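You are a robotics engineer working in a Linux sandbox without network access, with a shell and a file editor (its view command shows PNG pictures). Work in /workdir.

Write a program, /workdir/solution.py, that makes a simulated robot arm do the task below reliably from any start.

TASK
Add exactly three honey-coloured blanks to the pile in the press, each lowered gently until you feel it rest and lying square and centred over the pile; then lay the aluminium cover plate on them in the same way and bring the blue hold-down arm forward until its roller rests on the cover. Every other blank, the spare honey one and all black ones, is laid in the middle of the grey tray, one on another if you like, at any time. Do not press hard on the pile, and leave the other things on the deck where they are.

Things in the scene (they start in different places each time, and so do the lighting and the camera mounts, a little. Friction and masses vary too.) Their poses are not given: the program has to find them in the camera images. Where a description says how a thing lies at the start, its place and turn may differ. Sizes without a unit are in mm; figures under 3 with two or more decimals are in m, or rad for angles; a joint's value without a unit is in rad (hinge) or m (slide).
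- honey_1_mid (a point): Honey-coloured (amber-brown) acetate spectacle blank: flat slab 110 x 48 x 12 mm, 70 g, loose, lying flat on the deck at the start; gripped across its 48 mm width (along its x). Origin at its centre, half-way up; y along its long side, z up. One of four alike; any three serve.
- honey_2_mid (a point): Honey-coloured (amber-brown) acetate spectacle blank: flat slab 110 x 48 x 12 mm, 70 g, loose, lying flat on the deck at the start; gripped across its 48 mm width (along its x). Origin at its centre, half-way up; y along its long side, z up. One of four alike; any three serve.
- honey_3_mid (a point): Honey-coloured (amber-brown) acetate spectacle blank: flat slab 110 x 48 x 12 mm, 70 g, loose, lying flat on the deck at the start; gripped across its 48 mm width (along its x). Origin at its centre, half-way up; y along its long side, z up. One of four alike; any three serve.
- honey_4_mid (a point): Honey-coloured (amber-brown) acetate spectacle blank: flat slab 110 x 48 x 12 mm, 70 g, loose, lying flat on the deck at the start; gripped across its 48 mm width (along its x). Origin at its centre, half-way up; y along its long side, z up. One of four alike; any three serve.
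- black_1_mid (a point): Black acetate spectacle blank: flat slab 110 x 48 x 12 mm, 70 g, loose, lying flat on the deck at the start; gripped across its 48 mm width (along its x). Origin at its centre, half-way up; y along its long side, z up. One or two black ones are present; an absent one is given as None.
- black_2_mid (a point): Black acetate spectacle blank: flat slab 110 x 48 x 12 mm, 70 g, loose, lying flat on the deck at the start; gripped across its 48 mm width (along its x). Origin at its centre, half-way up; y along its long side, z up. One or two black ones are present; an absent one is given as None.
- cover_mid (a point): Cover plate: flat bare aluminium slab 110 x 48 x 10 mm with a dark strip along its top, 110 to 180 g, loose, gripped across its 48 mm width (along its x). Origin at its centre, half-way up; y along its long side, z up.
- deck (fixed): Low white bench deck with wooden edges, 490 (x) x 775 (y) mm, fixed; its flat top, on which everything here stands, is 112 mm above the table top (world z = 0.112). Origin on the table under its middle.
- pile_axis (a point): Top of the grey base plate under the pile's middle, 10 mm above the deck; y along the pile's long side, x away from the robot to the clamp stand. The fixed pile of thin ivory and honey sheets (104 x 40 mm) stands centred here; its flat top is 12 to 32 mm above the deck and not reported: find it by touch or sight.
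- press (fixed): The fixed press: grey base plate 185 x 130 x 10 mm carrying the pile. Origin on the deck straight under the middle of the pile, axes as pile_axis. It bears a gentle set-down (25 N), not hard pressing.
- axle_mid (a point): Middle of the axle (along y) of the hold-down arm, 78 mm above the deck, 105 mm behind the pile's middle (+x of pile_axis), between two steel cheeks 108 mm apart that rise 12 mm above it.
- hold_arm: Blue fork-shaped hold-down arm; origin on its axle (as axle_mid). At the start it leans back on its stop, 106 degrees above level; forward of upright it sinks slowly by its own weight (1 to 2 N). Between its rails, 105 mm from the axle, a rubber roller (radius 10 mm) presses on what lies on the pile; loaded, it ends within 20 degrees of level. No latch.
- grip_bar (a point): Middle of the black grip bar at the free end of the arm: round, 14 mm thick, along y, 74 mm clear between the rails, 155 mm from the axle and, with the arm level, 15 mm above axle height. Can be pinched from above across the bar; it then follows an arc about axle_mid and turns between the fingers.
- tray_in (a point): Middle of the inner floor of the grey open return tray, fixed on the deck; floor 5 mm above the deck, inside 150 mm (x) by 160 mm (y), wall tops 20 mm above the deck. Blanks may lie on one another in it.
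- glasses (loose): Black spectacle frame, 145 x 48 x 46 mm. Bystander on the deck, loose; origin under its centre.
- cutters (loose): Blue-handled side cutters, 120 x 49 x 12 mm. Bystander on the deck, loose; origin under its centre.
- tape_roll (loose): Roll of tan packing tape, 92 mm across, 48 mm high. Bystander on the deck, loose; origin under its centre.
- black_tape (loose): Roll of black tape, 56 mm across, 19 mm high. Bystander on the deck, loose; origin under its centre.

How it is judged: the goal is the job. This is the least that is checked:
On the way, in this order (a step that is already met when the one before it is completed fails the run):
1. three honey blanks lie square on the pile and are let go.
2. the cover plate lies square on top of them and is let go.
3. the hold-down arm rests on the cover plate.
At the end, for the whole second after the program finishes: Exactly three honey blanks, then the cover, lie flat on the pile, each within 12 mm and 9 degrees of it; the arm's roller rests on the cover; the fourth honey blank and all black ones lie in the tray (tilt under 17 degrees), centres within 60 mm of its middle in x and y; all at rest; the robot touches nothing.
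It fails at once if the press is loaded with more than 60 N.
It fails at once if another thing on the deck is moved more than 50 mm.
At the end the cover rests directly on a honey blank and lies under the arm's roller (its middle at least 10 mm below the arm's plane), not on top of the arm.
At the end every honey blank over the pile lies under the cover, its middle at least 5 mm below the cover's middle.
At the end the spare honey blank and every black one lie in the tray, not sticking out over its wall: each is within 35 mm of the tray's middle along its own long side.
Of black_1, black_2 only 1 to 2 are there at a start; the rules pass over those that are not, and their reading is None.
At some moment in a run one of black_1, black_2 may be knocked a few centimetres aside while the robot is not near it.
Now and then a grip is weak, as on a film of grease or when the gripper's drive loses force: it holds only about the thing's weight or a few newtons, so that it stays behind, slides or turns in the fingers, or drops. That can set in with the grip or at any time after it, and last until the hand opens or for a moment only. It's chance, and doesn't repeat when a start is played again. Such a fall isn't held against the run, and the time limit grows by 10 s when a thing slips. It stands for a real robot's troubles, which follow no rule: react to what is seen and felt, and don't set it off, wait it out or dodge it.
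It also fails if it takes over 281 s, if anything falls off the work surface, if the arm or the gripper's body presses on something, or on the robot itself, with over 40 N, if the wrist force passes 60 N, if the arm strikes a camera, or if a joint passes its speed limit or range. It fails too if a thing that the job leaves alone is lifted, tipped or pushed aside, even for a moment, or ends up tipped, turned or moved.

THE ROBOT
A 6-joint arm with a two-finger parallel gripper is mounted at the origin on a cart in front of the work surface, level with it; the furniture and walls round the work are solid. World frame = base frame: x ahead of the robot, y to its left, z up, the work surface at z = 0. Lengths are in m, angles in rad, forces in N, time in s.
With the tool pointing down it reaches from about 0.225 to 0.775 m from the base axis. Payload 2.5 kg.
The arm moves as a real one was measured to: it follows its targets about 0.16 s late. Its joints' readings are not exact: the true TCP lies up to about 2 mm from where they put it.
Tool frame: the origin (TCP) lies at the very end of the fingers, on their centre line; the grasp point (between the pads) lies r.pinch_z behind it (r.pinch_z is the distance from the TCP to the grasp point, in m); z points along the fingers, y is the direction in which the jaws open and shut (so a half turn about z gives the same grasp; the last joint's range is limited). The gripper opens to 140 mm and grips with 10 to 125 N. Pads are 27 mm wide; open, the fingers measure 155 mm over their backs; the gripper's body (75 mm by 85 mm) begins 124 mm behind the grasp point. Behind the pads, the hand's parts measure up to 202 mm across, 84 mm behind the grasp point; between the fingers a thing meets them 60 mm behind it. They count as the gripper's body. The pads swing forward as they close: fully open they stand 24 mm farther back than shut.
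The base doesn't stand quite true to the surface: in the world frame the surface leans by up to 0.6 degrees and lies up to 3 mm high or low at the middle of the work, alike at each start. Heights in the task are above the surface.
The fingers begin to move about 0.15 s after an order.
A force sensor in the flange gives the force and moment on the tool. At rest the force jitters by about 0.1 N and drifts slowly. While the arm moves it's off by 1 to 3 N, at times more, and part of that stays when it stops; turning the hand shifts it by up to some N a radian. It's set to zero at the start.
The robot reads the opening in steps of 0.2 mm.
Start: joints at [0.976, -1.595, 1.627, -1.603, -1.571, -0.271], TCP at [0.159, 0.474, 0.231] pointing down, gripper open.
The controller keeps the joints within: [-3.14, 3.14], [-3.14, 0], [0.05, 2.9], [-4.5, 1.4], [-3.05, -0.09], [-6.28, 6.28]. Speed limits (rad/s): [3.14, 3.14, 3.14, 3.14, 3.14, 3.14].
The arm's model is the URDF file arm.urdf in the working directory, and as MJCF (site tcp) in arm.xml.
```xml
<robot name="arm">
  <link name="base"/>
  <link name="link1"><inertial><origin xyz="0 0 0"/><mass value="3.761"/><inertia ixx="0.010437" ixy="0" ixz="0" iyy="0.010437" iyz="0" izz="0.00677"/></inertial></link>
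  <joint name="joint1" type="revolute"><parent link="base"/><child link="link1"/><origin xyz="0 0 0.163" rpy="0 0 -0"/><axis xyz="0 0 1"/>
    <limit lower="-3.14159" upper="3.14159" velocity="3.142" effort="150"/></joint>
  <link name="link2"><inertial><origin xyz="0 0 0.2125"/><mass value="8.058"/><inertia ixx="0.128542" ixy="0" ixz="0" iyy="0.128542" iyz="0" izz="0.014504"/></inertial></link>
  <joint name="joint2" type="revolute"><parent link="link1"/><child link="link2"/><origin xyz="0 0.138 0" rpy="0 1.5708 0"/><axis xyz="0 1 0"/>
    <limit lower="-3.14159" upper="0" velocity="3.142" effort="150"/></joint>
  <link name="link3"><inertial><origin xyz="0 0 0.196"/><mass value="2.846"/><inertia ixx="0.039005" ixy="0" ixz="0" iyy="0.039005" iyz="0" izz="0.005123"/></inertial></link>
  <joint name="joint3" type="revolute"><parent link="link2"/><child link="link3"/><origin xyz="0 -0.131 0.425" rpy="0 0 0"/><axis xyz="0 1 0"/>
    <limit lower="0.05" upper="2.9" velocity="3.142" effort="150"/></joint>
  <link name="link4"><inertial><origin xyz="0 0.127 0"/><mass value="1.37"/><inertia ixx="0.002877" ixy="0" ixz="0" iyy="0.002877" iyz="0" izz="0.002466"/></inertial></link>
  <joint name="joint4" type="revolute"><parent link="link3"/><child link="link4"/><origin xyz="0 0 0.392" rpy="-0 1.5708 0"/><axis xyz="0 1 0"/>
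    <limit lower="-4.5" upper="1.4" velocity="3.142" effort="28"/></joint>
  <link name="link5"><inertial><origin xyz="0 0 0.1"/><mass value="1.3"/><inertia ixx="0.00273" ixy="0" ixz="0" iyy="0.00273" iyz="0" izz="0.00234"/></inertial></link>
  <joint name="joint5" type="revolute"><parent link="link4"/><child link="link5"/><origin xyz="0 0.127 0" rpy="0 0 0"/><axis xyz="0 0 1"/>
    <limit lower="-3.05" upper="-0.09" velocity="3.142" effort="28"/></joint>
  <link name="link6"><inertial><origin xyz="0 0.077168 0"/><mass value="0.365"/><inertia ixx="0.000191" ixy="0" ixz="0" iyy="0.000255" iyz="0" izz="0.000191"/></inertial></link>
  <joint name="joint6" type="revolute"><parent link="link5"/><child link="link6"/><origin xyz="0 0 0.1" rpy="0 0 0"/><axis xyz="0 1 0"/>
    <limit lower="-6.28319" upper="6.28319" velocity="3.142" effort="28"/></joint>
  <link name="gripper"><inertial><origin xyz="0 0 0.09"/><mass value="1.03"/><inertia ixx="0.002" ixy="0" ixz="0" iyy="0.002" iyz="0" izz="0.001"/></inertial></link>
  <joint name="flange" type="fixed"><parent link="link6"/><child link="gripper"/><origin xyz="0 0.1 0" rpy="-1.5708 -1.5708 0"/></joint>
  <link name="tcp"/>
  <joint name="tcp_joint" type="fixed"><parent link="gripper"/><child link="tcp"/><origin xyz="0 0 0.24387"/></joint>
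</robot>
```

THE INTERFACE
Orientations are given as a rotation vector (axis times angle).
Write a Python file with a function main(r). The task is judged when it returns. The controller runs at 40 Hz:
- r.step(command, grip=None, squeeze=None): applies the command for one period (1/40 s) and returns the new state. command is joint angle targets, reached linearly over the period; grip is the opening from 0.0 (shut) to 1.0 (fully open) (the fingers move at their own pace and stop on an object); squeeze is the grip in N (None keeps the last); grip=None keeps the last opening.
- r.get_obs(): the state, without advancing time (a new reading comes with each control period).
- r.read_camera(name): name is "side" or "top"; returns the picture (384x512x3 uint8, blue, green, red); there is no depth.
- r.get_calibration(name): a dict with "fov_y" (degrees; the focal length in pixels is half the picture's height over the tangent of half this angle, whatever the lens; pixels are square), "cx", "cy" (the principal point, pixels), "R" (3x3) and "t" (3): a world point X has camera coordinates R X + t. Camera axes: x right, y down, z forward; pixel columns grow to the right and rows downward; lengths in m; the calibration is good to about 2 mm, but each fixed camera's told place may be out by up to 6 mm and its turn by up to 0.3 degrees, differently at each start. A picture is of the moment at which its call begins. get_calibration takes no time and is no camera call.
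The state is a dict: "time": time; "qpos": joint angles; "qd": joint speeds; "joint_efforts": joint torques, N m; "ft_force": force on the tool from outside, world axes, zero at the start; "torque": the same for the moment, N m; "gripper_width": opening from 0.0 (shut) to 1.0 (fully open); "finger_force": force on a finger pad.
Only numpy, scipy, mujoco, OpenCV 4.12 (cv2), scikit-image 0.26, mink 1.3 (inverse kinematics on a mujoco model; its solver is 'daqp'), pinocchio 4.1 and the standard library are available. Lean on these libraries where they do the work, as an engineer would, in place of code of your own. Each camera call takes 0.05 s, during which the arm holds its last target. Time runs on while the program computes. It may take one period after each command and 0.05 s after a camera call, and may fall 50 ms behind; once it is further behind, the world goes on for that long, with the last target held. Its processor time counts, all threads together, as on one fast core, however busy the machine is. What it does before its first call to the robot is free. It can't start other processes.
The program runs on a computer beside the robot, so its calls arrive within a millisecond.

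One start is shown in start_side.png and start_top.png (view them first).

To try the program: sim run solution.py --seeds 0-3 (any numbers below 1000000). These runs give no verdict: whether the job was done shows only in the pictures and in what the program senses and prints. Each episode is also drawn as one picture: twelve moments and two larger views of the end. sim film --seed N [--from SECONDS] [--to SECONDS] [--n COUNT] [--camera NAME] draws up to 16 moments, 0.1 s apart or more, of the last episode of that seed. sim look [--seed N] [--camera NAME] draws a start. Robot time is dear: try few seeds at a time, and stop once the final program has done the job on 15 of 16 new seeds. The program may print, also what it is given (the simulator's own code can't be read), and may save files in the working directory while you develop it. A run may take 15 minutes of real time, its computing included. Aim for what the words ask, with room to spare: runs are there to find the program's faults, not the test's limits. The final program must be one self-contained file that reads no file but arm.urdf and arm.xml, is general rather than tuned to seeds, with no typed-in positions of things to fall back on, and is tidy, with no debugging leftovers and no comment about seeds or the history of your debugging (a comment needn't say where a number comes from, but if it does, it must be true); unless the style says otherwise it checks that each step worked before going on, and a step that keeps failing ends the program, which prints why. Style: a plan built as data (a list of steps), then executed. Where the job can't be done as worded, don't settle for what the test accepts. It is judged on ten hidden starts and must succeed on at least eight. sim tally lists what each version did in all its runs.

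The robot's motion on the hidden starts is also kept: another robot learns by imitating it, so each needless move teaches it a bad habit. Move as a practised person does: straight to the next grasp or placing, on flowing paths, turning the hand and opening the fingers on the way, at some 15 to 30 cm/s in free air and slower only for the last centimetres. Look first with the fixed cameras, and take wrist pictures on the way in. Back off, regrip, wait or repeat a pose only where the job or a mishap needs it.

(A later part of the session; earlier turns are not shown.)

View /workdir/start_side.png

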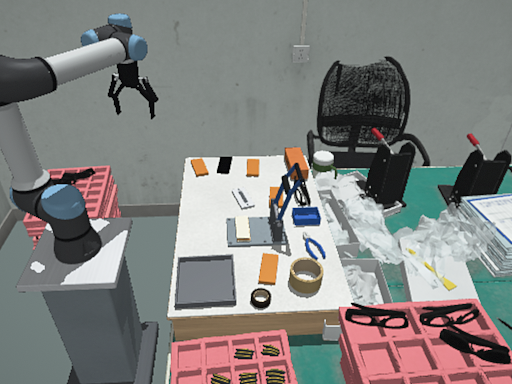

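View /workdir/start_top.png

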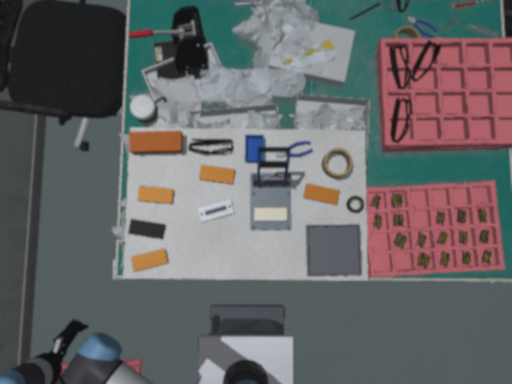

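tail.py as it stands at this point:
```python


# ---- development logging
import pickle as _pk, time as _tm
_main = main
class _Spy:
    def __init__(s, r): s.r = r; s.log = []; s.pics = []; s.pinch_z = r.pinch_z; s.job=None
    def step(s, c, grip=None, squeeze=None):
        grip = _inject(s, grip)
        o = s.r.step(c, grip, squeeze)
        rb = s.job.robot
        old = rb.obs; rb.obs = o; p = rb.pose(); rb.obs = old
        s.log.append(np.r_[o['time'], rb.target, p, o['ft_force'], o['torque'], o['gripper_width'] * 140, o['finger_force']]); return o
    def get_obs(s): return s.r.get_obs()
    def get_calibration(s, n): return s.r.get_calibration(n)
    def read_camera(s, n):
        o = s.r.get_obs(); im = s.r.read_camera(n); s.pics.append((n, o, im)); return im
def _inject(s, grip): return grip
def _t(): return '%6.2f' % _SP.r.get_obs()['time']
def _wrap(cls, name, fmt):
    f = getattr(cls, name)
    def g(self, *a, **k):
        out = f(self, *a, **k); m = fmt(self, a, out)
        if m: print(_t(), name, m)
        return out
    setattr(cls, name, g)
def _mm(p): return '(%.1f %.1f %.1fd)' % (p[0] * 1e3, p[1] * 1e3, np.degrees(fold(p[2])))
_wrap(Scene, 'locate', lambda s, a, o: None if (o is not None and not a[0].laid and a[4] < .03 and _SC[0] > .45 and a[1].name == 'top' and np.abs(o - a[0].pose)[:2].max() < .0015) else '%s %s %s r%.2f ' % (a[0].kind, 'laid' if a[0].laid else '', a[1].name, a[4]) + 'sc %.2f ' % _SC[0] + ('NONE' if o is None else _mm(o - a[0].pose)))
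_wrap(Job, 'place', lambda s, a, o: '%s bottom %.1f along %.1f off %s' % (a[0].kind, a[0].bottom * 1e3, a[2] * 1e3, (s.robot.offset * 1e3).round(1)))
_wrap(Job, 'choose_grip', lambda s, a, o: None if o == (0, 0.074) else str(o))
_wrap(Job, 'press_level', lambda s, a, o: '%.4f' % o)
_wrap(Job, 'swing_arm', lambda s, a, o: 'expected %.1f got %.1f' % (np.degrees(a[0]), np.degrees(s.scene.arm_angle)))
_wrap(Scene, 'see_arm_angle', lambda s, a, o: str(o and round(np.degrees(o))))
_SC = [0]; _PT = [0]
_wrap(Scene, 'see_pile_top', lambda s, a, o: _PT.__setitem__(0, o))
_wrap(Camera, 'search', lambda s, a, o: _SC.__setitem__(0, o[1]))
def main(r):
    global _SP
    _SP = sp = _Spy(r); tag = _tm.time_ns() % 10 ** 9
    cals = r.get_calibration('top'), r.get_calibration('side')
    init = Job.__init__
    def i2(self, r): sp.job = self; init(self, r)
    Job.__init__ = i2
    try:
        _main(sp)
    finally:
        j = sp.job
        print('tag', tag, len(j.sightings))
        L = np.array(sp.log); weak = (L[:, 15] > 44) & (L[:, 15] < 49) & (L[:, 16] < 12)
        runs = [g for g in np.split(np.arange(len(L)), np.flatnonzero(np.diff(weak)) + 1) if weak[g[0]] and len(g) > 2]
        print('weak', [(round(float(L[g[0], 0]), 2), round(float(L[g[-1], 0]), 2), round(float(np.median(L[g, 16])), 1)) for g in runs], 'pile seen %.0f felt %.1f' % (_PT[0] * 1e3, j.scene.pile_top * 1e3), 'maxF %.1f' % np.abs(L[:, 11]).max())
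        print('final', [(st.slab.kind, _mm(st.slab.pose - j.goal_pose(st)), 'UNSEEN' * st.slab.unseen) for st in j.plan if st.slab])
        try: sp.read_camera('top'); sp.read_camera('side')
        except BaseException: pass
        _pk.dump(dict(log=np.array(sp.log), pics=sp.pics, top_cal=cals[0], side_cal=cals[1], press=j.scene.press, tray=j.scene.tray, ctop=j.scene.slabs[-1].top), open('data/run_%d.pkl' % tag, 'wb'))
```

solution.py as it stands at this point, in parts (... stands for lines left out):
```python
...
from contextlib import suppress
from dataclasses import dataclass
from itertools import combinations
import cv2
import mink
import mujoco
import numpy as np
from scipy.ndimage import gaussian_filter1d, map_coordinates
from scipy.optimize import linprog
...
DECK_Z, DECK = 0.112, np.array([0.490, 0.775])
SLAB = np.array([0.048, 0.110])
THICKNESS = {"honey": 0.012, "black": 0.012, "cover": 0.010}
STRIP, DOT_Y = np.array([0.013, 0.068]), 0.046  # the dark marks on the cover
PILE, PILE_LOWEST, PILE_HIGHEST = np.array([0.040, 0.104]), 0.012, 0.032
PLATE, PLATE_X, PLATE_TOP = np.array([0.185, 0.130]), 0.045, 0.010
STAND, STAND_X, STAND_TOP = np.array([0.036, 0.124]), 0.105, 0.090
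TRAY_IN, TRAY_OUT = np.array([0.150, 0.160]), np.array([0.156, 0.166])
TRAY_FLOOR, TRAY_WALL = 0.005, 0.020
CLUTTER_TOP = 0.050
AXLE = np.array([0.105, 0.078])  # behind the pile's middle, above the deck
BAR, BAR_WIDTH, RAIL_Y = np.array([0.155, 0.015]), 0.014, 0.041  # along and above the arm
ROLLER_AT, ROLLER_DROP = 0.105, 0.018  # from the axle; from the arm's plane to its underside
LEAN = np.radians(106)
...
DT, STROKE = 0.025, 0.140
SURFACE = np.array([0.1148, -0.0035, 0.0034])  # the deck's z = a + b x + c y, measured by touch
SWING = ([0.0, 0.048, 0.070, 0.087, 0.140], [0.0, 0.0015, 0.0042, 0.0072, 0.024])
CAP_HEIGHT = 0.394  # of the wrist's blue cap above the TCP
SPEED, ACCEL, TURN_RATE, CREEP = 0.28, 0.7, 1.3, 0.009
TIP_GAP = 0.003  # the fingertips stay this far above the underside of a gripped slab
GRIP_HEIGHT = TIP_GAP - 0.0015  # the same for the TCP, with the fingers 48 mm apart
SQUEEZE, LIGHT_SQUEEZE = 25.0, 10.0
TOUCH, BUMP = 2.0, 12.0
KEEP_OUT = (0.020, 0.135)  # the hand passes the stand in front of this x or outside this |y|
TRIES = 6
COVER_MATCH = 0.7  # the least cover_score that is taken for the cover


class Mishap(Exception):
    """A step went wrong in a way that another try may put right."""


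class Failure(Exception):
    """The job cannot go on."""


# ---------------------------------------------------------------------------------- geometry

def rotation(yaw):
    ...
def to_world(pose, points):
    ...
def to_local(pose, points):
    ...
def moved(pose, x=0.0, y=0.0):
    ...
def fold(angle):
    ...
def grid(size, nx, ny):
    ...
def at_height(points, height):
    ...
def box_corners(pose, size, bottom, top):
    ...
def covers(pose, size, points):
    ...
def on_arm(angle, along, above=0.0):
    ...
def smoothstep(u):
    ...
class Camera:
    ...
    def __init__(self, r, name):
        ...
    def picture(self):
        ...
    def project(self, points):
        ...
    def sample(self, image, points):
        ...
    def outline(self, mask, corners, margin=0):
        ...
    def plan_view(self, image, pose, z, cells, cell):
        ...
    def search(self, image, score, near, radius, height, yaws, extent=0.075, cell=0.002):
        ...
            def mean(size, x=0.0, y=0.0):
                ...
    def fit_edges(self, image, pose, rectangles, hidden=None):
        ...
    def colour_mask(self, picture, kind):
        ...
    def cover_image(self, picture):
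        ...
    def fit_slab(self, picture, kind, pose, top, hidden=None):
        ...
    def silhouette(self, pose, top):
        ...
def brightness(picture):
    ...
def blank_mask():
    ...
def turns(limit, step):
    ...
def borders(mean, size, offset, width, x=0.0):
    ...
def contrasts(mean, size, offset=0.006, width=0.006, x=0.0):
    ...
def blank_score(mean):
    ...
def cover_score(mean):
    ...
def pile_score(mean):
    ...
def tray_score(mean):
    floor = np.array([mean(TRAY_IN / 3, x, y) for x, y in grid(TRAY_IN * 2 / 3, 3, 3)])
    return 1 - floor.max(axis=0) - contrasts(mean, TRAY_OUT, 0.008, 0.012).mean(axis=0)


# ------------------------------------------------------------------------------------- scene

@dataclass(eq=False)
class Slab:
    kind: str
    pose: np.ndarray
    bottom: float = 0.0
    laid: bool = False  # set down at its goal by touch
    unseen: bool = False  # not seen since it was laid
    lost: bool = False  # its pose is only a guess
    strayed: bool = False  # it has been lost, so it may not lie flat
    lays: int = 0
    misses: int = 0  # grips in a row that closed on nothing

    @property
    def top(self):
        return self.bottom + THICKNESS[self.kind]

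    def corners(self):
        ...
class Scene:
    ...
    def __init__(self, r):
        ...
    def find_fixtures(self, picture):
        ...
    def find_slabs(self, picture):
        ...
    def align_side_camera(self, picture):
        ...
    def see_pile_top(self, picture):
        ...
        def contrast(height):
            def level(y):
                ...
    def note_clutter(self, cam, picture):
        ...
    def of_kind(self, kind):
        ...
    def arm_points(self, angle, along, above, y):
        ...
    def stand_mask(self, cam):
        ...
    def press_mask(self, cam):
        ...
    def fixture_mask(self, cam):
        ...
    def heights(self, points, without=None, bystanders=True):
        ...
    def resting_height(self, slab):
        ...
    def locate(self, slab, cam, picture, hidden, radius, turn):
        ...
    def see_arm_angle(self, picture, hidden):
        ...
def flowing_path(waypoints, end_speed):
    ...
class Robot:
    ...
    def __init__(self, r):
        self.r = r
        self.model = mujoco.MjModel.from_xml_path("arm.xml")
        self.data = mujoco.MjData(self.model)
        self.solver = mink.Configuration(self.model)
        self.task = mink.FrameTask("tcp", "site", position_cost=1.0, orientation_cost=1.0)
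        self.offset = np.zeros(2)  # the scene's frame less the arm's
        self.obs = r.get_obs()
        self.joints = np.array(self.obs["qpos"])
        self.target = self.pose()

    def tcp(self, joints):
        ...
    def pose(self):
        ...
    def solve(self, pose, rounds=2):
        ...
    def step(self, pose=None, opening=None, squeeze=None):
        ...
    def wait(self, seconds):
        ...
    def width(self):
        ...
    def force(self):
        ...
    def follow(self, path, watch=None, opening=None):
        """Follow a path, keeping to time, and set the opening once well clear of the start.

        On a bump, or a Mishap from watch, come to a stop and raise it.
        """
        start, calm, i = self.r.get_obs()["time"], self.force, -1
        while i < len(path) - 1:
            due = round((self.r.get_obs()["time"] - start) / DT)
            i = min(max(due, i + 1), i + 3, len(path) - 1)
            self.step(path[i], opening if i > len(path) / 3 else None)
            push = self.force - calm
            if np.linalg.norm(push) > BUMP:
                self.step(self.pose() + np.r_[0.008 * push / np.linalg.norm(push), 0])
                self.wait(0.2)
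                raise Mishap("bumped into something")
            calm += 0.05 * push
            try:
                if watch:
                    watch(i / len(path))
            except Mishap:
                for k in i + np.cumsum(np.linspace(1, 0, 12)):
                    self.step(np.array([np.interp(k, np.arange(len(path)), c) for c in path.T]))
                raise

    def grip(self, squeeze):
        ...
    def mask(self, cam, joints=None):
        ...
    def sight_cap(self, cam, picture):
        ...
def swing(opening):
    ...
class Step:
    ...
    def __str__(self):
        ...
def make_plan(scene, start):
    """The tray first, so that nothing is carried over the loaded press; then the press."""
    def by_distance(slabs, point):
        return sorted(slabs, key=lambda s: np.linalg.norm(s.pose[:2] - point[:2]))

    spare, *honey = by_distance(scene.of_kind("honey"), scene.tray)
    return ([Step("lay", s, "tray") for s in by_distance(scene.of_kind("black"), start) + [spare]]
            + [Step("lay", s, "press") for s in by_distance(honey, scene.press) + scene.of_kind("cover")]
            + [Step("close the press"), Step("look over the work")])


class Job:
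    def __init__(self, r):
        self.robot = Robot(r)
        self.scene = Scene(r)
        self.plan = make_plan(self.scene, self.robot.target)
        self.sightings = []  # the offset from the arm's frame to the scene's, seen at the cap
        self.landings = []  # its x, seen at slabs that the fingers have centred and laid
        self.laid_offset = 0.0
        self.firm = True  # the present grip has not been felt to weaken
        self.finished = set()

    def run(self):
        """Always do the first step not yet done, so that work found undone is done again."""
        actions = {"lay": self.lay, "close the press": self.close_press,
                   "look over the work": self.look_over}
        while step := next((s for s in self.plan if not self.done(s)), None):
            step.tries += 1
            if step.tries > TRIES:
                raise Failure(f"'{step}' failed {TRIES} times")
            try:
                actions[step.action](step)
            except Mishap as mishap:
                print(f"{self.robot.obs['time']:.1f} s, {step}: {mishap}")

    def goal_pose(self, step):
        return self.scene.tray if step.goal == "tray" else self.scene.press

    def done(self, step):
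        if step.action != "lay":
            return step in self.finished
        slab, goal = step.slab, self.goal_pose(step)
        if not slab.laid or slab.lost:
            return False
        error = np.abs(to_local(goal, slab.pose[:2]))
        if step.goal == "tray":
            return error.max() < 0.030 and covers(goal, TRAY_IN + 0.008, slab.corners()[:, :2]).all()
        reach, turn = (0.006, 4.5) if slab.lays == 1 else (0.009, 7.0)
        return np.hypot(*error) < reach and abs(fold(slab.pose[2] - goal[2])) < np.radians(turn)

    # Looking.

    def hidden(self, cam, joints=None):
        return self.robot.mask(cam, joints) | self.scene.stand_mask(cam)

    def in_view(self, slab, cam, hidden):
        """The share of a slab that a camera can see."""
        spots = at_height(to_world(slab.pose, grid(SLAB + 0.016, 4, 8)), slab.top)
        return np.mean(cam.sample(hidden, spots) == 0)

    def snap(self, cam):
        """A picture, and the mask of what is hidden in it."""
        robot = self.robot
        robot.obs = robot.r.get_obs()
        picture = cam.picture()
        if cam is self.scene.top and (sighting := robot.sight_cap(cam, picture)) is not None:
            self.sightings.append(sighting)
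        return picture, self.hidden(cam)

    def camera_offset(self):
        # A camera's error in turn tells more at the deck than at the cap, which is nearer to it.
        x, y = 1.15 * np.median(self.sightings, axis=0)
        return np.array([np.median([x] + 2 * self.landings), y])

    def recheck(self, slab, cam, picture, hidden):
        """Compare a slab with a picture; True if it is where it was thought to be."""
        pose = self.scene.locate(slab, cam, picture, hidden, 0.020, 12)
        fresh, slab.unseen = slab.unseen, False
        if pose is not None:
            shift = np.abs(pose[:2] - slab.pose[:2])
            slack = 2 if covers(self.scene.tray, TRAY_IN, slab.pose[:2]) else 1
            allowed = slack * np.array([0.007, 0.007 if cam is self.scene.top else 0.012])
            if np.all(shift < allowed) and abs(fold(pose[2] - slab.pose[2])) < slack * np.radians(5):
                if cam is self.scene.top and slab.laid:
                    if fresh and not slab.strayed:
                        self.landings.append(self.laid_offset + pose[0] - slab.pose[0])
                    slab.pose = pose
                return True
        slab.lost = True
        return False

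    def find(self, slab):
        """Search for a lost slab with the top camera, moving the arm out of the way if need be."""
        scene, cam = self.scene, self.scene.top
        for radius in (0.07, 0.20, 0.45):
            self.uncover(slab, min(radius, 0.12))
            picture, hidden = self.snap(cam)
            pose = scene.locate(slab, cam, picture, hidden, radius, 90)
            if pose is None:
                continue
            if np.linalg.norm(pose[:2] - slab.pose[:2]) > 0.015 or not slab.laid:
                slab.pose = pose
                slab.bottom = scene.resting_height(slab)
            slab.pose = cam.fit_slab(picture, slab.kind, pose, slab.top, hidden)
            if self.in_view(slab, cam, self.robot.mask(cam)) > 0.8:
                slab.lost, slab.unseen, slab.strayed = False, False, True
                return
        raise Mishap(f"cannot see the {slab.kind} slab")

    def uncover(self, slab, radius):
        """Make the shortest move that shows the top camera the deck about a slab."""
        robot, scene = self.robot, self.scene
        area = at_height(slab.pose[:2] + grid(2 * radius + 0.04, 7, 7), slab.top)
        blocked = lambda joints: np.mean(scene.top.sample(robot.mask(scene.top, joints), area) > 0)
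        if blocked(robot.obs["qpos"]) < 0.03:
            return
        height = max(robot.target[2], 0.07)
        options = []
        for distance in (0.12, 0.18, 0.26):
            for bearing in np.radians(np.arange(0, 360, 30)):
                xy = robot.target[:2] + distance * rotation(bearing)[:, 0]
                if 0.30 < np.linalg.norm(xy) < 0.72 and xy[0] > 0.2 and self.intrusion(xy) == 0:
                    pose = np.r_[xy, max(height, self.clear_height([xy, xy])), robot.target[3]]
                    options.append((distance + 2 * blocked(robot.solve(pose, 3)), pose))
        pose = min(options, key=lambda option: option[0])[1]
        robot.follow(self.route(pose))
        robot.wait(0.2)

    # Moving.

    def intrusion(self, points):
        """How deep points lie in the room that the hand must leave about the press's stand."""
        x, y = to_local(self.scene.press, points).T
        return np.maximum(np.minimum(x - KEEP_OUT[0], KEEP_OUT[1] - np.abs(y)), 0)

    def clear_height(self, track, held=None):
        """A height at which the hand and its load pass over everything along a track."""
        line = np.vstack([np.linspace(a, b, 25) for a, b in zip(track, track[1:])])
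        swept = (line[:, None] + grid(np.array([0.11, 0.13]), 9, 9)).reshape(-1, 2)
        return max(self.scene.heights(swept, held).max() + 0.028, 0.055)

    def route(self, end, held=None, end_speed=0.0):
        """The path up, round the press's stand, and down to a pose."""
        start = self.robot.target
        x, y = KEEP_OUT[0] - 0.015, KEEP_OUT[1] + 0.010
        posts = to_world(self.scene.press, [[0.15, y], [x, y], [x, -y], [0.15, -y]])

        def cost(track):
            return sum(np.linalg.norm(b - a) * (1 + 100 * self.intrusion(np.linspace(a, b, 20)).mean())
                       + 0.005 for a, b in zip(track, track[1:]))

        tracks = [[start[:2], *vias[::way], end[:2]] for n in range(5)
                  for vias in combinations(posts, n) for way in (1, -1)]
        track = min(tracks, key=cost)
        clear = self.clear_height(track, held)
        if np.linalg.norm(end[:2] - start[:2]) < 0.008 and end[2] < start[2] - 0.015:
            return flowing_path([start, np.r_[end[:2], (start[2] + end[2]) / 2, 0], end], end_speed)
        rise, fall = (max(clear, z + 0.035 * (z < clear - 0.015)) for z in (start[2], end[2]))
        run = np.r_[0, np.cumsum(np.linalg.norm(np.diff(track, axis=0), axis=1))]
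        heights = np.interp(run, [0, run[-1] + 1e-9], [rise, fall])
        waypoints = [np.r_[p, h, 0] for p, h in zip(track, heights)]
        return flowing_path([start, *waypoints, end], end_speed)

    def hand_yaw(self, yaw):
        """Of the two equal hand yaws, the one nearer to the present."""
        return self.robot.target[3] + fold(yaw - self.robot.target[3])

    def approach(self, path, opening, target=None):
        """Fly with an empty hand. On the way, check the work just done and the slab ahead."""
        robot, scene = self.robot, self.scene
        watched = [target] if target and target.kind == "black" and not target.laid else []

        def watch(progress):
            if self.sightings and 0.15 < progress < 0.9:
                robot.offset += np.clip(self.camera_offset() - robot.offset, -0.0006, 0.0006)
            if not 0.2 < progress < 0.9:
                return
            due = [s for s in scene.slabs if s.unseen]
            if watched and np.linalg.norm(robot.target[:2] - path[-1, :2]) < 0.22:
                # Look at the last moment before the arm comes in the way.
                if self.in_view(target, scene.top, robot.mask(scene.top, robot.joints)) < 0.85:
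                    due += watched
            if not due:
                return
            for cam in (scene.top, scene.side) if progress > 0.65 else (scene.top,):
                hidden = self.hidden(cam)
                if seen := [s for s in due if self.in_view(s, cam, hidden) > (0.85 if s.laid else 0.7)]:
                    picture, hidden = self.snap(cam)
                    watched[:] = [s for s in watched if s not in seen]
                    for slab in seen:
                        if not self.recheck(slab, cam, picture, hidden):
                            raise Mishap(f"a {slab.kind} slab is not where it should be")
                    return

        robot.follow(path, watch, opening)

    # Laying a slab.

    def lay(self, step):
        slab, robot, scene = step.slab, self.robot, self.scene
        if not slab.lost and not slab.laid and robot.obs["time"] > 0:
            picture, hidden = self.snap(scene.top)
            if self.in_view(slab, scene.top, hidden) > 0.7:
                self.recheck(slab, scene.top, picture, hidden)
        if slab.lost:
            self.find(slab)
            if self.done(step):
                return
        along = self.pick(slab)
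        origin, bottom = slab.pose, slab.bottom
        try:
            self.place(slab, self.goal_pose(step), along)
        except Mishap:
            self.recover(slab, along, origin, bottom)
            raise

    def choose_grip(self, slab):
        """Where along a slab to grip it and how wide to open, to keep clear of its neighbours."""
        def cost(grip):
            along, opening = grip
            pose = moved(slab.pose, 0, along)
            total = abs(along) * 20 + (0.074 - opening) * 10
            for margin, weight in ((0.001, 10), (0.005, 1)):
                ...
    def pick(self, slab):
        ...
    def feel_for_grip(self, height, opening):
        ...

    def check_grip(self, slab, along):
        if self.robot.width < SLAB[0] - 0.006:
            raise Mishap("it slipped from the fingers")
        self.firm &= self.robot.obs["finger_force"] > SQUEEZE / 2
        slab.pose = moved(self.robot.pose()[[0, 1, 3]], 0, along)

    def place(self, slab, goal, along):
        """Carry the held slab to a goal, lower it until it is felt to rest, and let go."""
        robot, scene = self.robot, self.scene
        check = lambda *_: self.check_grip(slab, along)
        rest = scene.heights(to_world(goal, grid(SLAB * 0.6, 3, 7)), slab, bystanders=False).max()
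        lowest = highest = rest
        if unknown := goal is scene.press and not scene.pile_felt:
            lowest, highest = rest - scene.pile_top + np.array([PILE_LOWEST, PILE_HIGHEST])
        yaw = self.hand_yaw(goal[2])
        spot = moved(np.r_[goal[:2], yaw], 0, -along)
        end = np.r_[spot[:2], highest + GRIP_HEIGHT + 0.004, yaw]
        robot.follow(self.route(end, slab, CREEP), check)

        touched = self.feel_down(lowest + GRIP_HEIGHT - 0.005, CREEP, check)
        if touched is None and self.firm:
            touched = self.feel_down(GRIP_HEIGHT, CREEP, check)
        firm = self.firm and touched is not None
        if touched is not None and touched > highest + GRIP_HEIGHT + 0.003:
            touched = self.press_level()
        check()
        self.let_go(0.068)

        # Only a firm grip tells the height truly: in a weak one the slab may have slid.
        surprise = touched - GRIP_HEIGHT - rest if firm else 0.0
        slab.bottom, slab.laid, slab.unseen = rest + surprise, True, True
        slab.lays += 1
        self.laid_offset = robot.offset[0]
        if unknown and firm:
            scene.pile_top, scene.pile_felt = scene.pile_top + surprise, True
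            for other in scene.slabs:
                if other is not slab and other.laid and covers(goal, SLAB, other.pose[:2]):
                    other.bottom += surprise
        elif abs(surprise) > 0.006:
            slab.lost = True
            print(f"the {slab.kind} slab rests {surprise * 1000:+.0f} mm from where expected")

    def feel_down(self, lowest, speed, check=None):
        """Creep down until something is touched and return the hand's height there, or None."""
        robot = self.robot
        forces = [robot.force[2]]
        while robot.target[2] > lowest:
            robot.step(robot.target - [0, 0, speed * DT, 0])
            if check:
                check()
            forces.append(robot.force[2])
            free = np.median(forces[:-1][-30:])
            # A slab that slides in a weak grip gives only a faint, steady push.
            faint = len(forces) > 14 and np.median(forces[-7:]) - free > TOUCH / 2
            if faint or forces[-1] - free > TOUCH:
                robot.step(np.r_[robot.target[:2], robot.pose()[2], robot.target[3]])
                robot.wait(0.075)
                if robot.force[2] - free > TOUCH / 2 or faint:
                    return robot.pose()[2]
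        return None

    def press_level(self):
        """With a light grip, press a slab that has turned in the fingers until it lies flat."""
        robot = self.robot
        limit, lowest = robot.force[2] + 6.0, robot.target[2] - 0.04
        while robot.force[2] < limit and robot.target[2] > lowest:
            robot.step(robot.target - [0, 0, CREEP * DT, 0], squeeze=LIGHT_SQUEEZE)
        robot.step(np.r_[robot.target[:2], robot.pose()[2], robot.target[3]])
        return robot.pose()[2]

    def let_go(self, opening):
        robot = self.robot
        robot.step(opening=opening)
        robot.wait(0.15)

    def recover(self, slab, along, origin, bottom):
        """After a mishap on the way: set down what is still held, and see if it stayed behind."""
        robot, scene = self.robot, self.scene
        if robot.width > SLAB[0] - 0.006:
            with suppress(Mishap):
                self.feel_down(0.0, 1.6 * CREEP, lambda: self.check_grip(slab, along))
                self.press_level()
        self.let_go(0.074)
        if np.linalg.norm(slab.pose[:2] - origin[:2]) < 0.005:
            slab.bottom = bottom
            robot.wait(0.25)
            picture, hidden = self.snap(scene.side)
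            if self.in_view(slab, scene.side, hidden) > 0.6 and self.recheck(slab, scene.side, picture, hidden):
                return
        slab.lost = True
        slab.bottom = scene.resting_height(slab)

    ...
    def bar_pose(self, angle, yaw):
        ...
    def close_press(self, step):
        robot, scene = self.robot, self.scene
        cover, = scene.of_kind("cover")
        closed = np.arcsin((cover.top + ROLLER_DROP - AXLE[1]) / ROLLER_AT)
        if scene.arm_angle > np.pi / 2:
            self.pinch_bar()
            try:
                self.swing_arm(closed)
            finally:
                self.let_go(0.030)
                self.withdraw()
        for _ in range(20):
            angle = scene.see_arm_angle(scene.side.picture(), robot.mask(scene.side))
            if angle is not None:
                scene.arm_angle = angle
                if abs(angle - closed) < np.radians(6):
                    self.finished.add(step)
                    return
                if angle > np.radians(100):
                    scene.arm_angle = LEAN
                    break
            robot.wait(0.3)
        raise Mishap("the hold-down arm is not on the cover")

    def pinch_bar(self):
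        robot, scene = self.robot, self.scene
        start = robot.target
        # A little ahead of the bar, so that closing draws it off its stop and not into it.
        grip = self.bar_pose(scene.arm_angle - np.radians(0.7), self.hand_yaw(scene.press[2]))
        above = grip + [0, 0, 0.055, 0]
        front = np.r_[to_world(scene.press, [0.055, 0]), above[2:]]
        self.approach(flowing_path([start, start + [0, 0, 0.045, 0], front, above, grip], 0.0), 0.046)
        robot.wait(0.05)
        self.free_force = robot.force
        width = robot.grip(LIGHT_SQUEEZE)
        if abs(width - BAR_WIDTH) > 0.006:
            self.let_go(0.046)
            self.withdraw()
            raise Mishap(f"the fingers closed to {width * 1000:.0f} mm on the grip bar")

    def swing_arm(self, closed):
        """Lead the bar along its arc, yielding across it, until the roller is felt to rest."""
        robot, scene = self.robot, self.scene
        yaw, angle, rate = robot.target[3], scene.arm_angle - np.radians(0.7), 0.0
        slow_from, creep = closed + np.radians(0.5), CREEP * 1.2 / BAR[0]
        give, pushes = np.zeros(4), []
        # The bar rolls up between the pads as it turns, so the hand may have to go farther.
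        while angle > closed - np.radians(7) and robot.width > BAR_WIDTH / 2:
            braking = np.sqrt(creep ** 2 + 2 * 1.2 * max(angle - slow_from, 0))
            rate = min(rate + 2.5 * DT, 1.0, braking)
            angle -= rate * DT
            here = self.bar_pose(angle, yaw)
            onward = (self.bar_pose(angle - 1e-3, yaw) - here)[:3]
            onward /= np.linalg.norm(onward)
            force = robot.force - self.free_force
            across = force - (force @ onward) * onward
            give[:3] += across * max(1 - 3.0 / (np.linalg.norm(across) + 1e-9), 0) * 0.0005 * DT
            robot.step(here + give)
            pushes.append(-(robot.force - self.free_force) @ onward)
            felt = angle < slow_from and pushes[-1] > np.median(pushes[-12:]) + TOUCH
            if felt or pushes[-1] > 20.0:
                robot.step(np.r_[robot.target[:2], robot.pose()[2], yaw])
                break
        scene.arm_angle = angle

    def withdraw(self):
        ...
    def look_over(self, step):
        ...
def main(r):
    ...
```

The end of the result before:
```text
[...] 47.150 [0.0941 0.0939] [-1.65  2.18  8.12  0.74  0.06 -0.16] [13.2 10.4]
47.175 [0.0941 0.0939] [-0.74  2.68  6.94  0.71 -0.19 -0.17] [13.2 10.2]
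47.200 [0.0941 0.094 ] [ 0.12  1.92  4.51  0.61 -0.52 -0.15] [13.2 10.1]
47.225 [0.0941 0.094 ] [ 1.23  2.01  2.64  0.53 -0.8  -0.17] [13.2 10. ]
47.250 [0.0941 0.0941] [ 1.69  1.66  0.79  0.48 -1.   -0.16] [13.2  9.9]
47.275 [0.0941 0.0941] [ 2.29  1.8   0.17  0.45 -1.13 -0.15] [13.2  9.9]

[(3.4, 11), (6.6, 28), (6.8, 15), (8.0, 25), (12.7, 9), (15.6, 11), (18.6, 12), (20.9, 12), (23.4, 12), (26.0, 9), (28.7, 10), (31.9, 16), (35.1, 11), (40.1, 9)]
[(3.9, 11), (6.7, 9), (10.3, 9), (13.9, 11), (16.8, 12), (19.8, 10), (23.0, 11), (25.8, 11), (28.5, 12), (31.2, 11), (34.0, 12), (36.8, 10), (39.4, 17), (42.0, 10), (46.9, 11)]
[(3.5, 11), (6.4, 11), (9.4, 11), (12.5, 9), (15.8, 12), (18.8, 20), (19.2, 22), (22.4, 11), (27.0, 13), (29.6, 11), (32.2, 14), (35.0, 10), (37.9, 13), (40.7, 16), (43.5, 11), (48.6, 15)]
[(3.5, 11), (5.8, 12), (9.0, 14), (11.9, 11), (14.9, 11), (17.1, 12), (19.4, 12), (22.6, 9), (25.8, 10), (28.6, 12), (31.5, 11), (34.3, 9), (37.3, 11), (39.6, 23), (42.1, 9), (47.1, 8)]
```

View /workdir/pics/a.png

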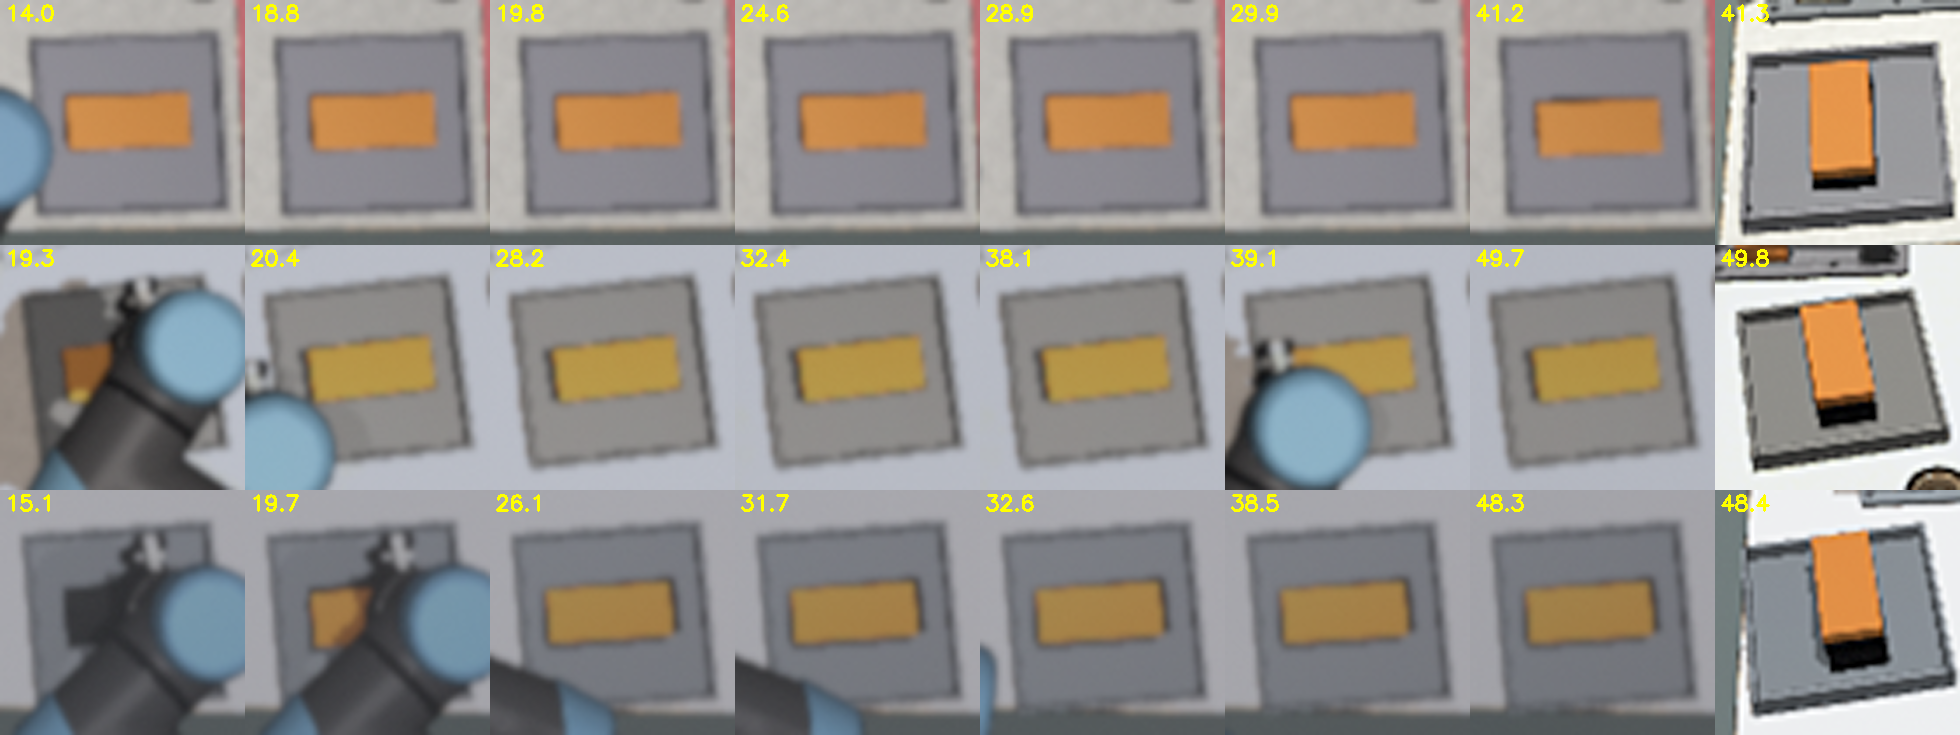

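```bash
cd /workdir; python3 - <<'E'
s=open('solution.py').read()
def rep(a,b):
    global s
    assert s.count(a)==1,(s.count(a),a); s=s.replace(a,b)
def between(a,b,new):
    global s
    i=s.index(a); j=s.index(b,i); s=s[:i]+new+s[j:]
rep('''class Failure(''','''class Displaced(Mishap):
    """A slab is not where it was."""


class Failure(''')
rep("TOUCH, BUMP =","SAG = 0.012  # how much lower a slab may hang after a weak grip\nTOUCH, BUMP =")
rep('''    bottom: float = 0.0
''','''    home: np.ndarray = None  # where it lay at the start
    bottom: float = 0.0
''')
rep('''    @property
    def top(self):''','''    def __post_init__(self):
        self.home = self.pose

    @property
    def top(self):''')
rep('''            return error.max() < 0.030 and covers(''','''            return error[0] < 0.018 and covers(''')
between('''    def recheck(self''','''    def find(self''','''    def recheck(self, slab, cam, picture, hidden):
        """Compare a slab with a picture; True if it is near enough to where it was."""
        from_above = cam is self.scene.top
        if covers(self.scene.tray, TRAY_IN, slab.pose[:2]):
            allowed, turn = np.array([0.014, 0.028]), 18
        else:
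            allowed, turn = np.array([0.007, 0.007 if from_above else 0.012]), 6
        pose = self.scene.locate(slab, cam, picture, hidden, allowed[1] + 0.010, turn + 6)
        fresh, slab.unseen = slab.unseen, False
        slab.lost = (pose is None or np.any(np.abs(pose[:2] - slab.pose[:2]) > allowed)
                     or abs(fold(pose[2] - slab.pose[2])) > np.radians(turn))
        if from_above and slab.laid and not slab.lost:
            if fresh and not slab.strayed and abs(pose[0] - slab.pose[0]) < 0.007:
                self.landings.append(self.laid_offset + pose[0] - slab.pose[0])
            slab.pose = pose
        return not slab.lost

    def lookout(self, path, ahead):
        """A watch for a path that checks the slab last laid, and a black one lying at its end.

        A black blank may be knocked aside, so it is seen just before the arm comes in the way.
        """
        robot, scene = self.robot, self.scene
        far = np.linalg.norm(path[-1, :2] - path[0, :2]) > 0.1
        waiting = [ahead] if far and ahead and ahead.kind == "black" else []

        def watch(progress):
            if not 0.2 < progress < 0.9:
                return
            due = [s for s in scene.slabs if s.unseen]
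            if waiting and np.linalg.norm(robot.target[:2] - path[-1, :2]) < 0.25:
                if self.in_view(ahead, scene.top, robot.mask(scene.top, robot.joints)) < 0.85:
                    due.append(ahead)
            for cam in (scene.top, scene.side)[:bool(due) * (1 + (progress > 0.6))]:
                hidden = self.hidden(cam)
                if seen := [s for s in due if self.in_view(s, cam, hidden) > (0.85 if s.unseen else 0.7)]:
                    picture, hidden = self.snap(cam)
                    waiting[:] = [s for s in waiting if s not in seen]
                    for slab in seen:
                        if not self.recheck(slab, cam, picture, hidden):
                            raise Displaced(f"a {slab.kind} slab is not where it should be")
                    return

        return watch

''')
rep('''            for cam in (scene.top, scene.side)[:bool(due) * (1 + (progress > 0.6))]:
''','''            if not due:
                return
            for cam in (scene.top, scene.side) if progress > 0.6 else (scene.top,):
''')
between('''    def approach(self''','''    # Laying a slab''','''    def approach(self, path, opening, target=None):
        """Fly with an empty hand, easing in the latest camera offset on the way."""
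        robot, lookout = self.robot, self.lookout(path, target)

        def watch(progress):
            if self.sightings and 0.15 < progress < 0.9:
                robot.offset += np.clip(self.camera_offset() - robot.offset, -0.0006, 0.0006)
            lookout(progress)

        robot.follow(path, watch, opening)

''')
rep(''' and robot.obs["time"] > 0:''',":")
rep("slab, robot, scene = step.slab, self.robot, self.scene\n        if not slab.lost","slab, scene = step.slab, self.scene\n        if not slab.lost")
rep('''        try:
            self.place(slab, self.goal_pose(step), along)
        except Mishap:
            self.recover(slab, along, origin, bottom)
            raise
''','''        try:
            try:
                self.place(slab, self.goal_pose(step), along)
                slab.laid = slab.unseen = True
                slab.lays += 1
            except Displaced as mishap:
                print(f"putting the {slab.kind} slab back, as {mishap}")
                self.place(slab, slab.home, along, look=False)
        except Mishap:
            self.recover(slab, along, origin, bottom)
            raise
''')
rep("    def place(self, slab, goal, along):","    def place(self, slab, goal, along, look=True):")
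between('''        robot.follow(self.route(end, slab, CREEP), check)''','''        check()
        self.let_go(0.068)''','''        path = self.route(end, slab, CREEP)
        beneath = [s for s in scene.slabs if s.laid and covers(goal, SLAB, s.pose[:2])]
        lookout = self.lookout(path, max(beneath, key=lambda s: s.top, default=None))
        sagging = False

        def watch(progress):
            nonlocal sagging
            check()
            if (slab.strayed or not self.firm) and not sagging and progress < 0.85:
                sagging, descent = True, path[len(path) // 2:, 2]
                descent += SAG * np.clip(1 - (descent - end[2]) / 0.035, 0, 1)
            if look:
                lookout(progress)

        robot.follow(path, watch)
        touched = self.feel_down(lowest + GRIP_HEIGHT - TIP_GAP, CREEP, check)
        if touched is None and self.firm:
            touched = self.feel_down(GRIP_HEIGHT - TIP_GAP, CREEP, check)
        firm = self.firm and touched is not None
''')
rep('''        slab.bottom, slab.laid, slab.unseen = rest + surprise, True, True
        slab.lays += 1
''','''        slab.bottom = rest + surprise
''')
rep('''            for other in scene.slabs:
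                if other is not slab and other.laid and covers(goal, SLAB, other.pose[:2]):
                    other.bottom += surprise
''','''            for other in beneath:
                other.bottom += surprise
''')
rep('''        # Only a firm grip tells the height truly: in a weak one the slab may have slid.
        surprise = touched - GRIP_HEIGHT - rest if firm else 0.0
''','''        # Only a firm, square grip tells the height truly: else the slab may have slid or turned.
        surprise = touched - GRIP_HEIGHT - rest if firm else 0.0
''')
rep("firm = self.firm and touched is not None","firm = self.firm and not slab.strayed and touched is not None")
between('''    def press_level''','''    def let_go''','')
rep("                self.press_level()\n","")
rep("        forces = [robot.force[2]]\n","        forces = [robot.calm[2]] * 4\n")
rep("len(forces) > 14","len(forces) > 18")
rep('''        start, calm, i = self.r.get_obs()["time"], self.force, -1''','''        start, i = self.r.get_obs()["time"], -1
        self.calm = self.force''')
rep("push = self.force - calm","push = self.force - self.calm")
rep("            calm += 0.05 * push","            self.calm += 0.05 * push")
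rep('''        self.target = self.pose()
''','''        self.target = self.pose()
        self.calm = self.force  # the force reading in free air
''')
rep("closed + np.radians(0.5), CREEP","closed + np.radians(1.2), CREEP")
between('''        if scene.arm_angle > np.pi / 2:''','''    def pinch_bar''','''        if scene.arm_angle > closed + np.radians(20):
            free = self.pinch_bar()
            self.swing_arm(closed, free)
            self.let_go(0.030)
            self.withdraw()
        # If the bar has slipped from the fingers, the arm may still be sinking.
        angles = []
        while len(angles) < 40:
            angle = scene.see_arm_angle(scene.side.picture(), robot.mask(scene.side))
            if angle is not None:
                scene.arm_angle = LEAN if angle > LEAN - np.radians(5) else angle
                if abs(angle - closed) < np.radians(6):
                    self.finished.add(step)
                    return
            angles.append(scene.arm_angle)
            if len(angles) > 4 and np.ptp(angles[-5:]) < np.radians(1.5):
                break
            robot.wait(0.3)
        raise Mishap("the hold-down arm is not on the cover")

''')
rep('''    def pinch_bar(self):
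''','''    def pinch_bar(self):
        """Take the grip bar from above; return the force reading from before it was touched."""
''')
rep("np.r_[to_world(scene.press, [0.055, 0]), above[2:]]","above - np.r_[0.107 * rotation(scene.press[2])[:, 0], 0, 0]")
rep("        self.free_force = robot.force\n","        free = robot.force\n")
rep('''mm on the grip bar")
''','''mm on the grip bar")
        return free
''')
rep("def swing_arm(self, closed):","def swing_arm(self, closed, free):")
s=s.replace("self.free_force","free")
open('solution.py','w').write(s)
s=open('tail.py').read()
rep("_wrap(Job, 'press_level', lambda s, a, o: '%.4f' % o)\n","")
rep("(L[:, 16] < 12)","(L[:, 16] < 12) & (L[:, 16] > 0.05)")
rep("a[4] < .03","a[4] < .05")
open('tail.py','w').write(s)
E
cat > inj.py <<'E'


# drop the held slab once in chosen carries: (kind, goal, share of the way)
_DROPS = DROPLIST
_ST = dict(left=0, arm=None)
_place = Job.place
def _pl(self, slab, goal, along, look=True):
    g = 'press' if goal is self.scene.press else 'tray'
    _ST['arm'] = None
    if slab.lays == 0 and not slab.strayed:
        _ST['n'] = _ST.get('n', {}); _ST['n'].setdefault(id(slab), len(_ST['n']))
        for d in list(_DROPS):
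            if d[0] == slab.kind and d[1] == g and sum(x.laid and x.kind == slab.kind and covers(goal, SLAB, x.pose[:2]) for x in self.scene.slabs) >= d[3]:
                _DROPS.remove(d); _ST['arm'] = (goal, d[2]); break
    return _place(self, slab, goal, along, look)
Job.place = _pl
def _inject(s, grip):
    if _ST['arm'] and np.linalg.norm(s.job.robot.target[:2] - _ST['arm'][0][:2]) < _ST['arm'][1]:
        _ST['arm'] = None; _ST['left'] = 4; print(_t(), 'INJECT DROP', s.job.robot.pose().round(3))
    if _ST['left'] > 0:
        _ST['left'] -= 1
        return 0.40 if _ST['left'] else 0.0
    return grip
E
mk(){ cat solution.py tail.py > $1; sed "s/DROPLIST/$2/" inj.py >> $1; }
mk i1.py "[('black','tray',0.15,0),('honey','press',0.02,1),('cover','press',0.06,0)]"
mk i2.py "[('black','tray',0.04,1),('honey','press',0.03,0),('honey','press',0.08,2)]"
sim run i1.py --seeds 7 ; sim run i2.py --seeds 9
```

```text
seed 7: ran (60.84 s, 0.87 s of it while the program computed)
  peaks (forces smoothed over 0.04 s; joint_speed as a share of its limit): {'wrist_N': 10.32, 'joint_speed': 0.35}
  printed:
      5.42 INJECT DROP [ 0.464 -0.081  0.055  0.046]
    6.2 s, lay black in the tray: it slipped from the fingers
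      7.37 locate black  top r0.07 sc 0.92 (5.2 6.1 5.6d)
     13.07 place black bottom 5.0 along 0.0 off [-1.7  0.8]
     14.12 locate black laid side r0.04 sc 0.99 (4.9 3.8 1.4d)
     16.04 locate black laid side r0.04 sc 0.99 (4.9 3.9 1.8d)
     17.37 place honey bottom 17.4 along 0.0 off [-1.4  0.8]
     18.57 locate honey laid top r0.04 sc 0.97 (4.5 0.2 1.7d)
     24.04 place honey bottom 27.7 along 0.0 off [3.2 0.8]
     25.02 locate honey laid top r0.02 sc 0.95 (-1.4 -0.8 0.8d)
    27.6 s, lay honey in the press: it slipped from the fingers
     28.99 locate honey  top r0.07 sc 0.94 (5.3 -15.1 -2.2d)
     36.39 place honey bottom 39.7 along 0.0 off [1.8 0.6]
     37.37 locate honey laid top r0.02 sc 0.47 (-0.5 -0.3 0.7d)
     41.74 place honey bottom 51.7 along 0.0 off [1.8 0.6]
     42.74 locate honey laid top r0.02 sc 0.49 (-0.5 -1.2 0.2d)
     44.52 INJECT DROP [0.451 0.097 0.093 0.075]
    45.3 s, lay cover in the press: it slipped from the fingers
     46.87 locate cover  top r0.07 sc 1.23 (-3.0 18.5 -10.0d)
     53.44 place cover bottom 63.7 along 0.0 off [1.8 0.6]
     54.59 locate cover laid side r0.02 sc 1.00 (0.0 0.6 1.3d)
     58.27 swing_arm expected 7.5 got 7.0
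     59.39 see_arm_angle 9
     59.44 locate honey laid top r0.04 sc 0.99 (-7.2 1.6 -0.1d)
    done
    tag 372159810 15
    weak [(26.92, 27.09, 7.7)] pile seen 27 felt 27.7 maxF 20.9
    final [('black', '(0.0 -0.1 -0.0d)', ''), ('honey', '(-2.5 1.7 1.7d)', ''), ('honey', '(-1.2 -0.9 0.8d)', ''), ('honey', '(-0.3 -0.4 0.7d)', ''), ('honey', '(-0.3 -1.2 0.2d)', ''), ('cover', '(0.2 -0.0 0.0d)', '')]
seed 7 drawn, picture: /workdir/pics/film_22_7.png
1 run
seed 9: ran (89.23 s, 0.78 s of it while the program computed)
  peaks (forces smoothed over 0.04 s; joint_speed as a share of its limit): {'wrist_N': 9.45, 'joint_speed': 0.45}
  printed:
      6.58 place black bottom 5.2 along 0.0 off [5.4 4.9]
      7.73 locate black laid top r0.04 sc 0.97 (0.8 0.6 0.2d)
     11.03 locate black laid top r0.04 sc 0.98 (-0.0 -0.5 0.1d)
     11.36 INJECT DROP [ 0.468 -0.188  0.057  0.033]
    12.1 s, lay black in the tray: it slipped from the fingers
     13.48 locate black  top r0.07 sc 0.58 (-2.7 6.7 1.7d)
     19.83 place black bottom 17.2 along 0.0 off [6.3 4.9]
     20.98 locate black laid top r0.04 sc 0.49 (-0.8 1.2 0.8d)
     24.18 locate black laid top r0.04 sc 0.50 (0.1 -0.2 -0.3d)
     25.91 place honey bottom 29.3 along 0.0 off [6.3 4.9]
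     27.03 locate honey laid top r0.04 sc 0.96 (-0.0 -0.1 0.5d)
     30.56 INJECT DROP [0.543 0.021 0.069 0.005]
    31.3 s, lay honey in the press: it slipped from the fingers
     32.73 locate honey  top r0.07 sc 0.97 (-2.0 -4.4 1.5d)
     37.31 locate honey  side r0.02 sc 0.89 (3.9 -0.4 0.9d)
    37.3 s, lay honey in the press: it slipped from the fingers
     44.76 place honey bottom 12.0 along 0.0 off [6.2 4.6]
     45.76 locate honey laid top r0.02 sc 0.98 (0.8 0.6 0.5d)
     52.13 place honey bottom 25.8 along 0.0 off [6.2 4.4]
     53.13 locate honey laid top r0.02 sc 0.48 (0.4 -0.1 0.6d)
     56.31 INJECT DROP [0.499 0.068 0.074 0.056]
    57.1 s, lay honey in the press: it slipped from the fingers
     58.36 locate honey  top r0.07 sc 0.50 (-32.2 63.2 -8.4d)
     64.88 place honey bottom 37.8 along 0.0 off [6.3 4.2]
     65.98 locate honey laid top r0.02 sc 0.54 (-1.2 21.8 0.6d)
    66.3 s, lay cover in the press: a honey slab is not where it should be
     67.63 locate honey laid top r0.07 sc 0.57 (-1.2 21.8 0.7d)
     74.28 place honey bottom 37.8 along 0.0 off [6.3 4.3]
     74.33 locate cover  top r0.07 sc 1.24 (-0.0 -0.0 -0.0d)
     75.36 locate honey laid top r0.02 sc 0.48 (0.1 0.0 0.3d)
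     81.68 place cover bottom 49.8 along 0.0 off [6.3 4.3]
     82.86 locate cover laid side r0.02 sc 1.05 (3.5 -1.5 0.6d)
     86.66 swing_arm expected -0.1 got -0.5
     87.78 see_arm_angle 1
     87.83 locate honey laid top r0.04 sc 1.00 (-0.9 0.4 0.1d)
    done
    tag 387006129 25
    weak [(36.33, 36.48, 2.6), (42.23, 42.31, 5.7)] pile seen 12 felt 13.8 maxF 16.2
    final [('black', '(0.9 -0.1 0.3d)', ''), ('black', '(-0.6 0.9 0.6d)', ''), ('honey', '(-0.8 0.2 0.6d)', ''), ('honey', '(0.9 0.5 0.5d)', ''), ('honey', '(0.6 -0.1 0.6d)', ''), ('honey', '(0.2 -0.0 0.3d)', ''), ('cover', '(0.1 -0.0 0.0d)', '')]
seed 9 drawn, picture: /workdir/pics/film_23_9.png
1 run
```

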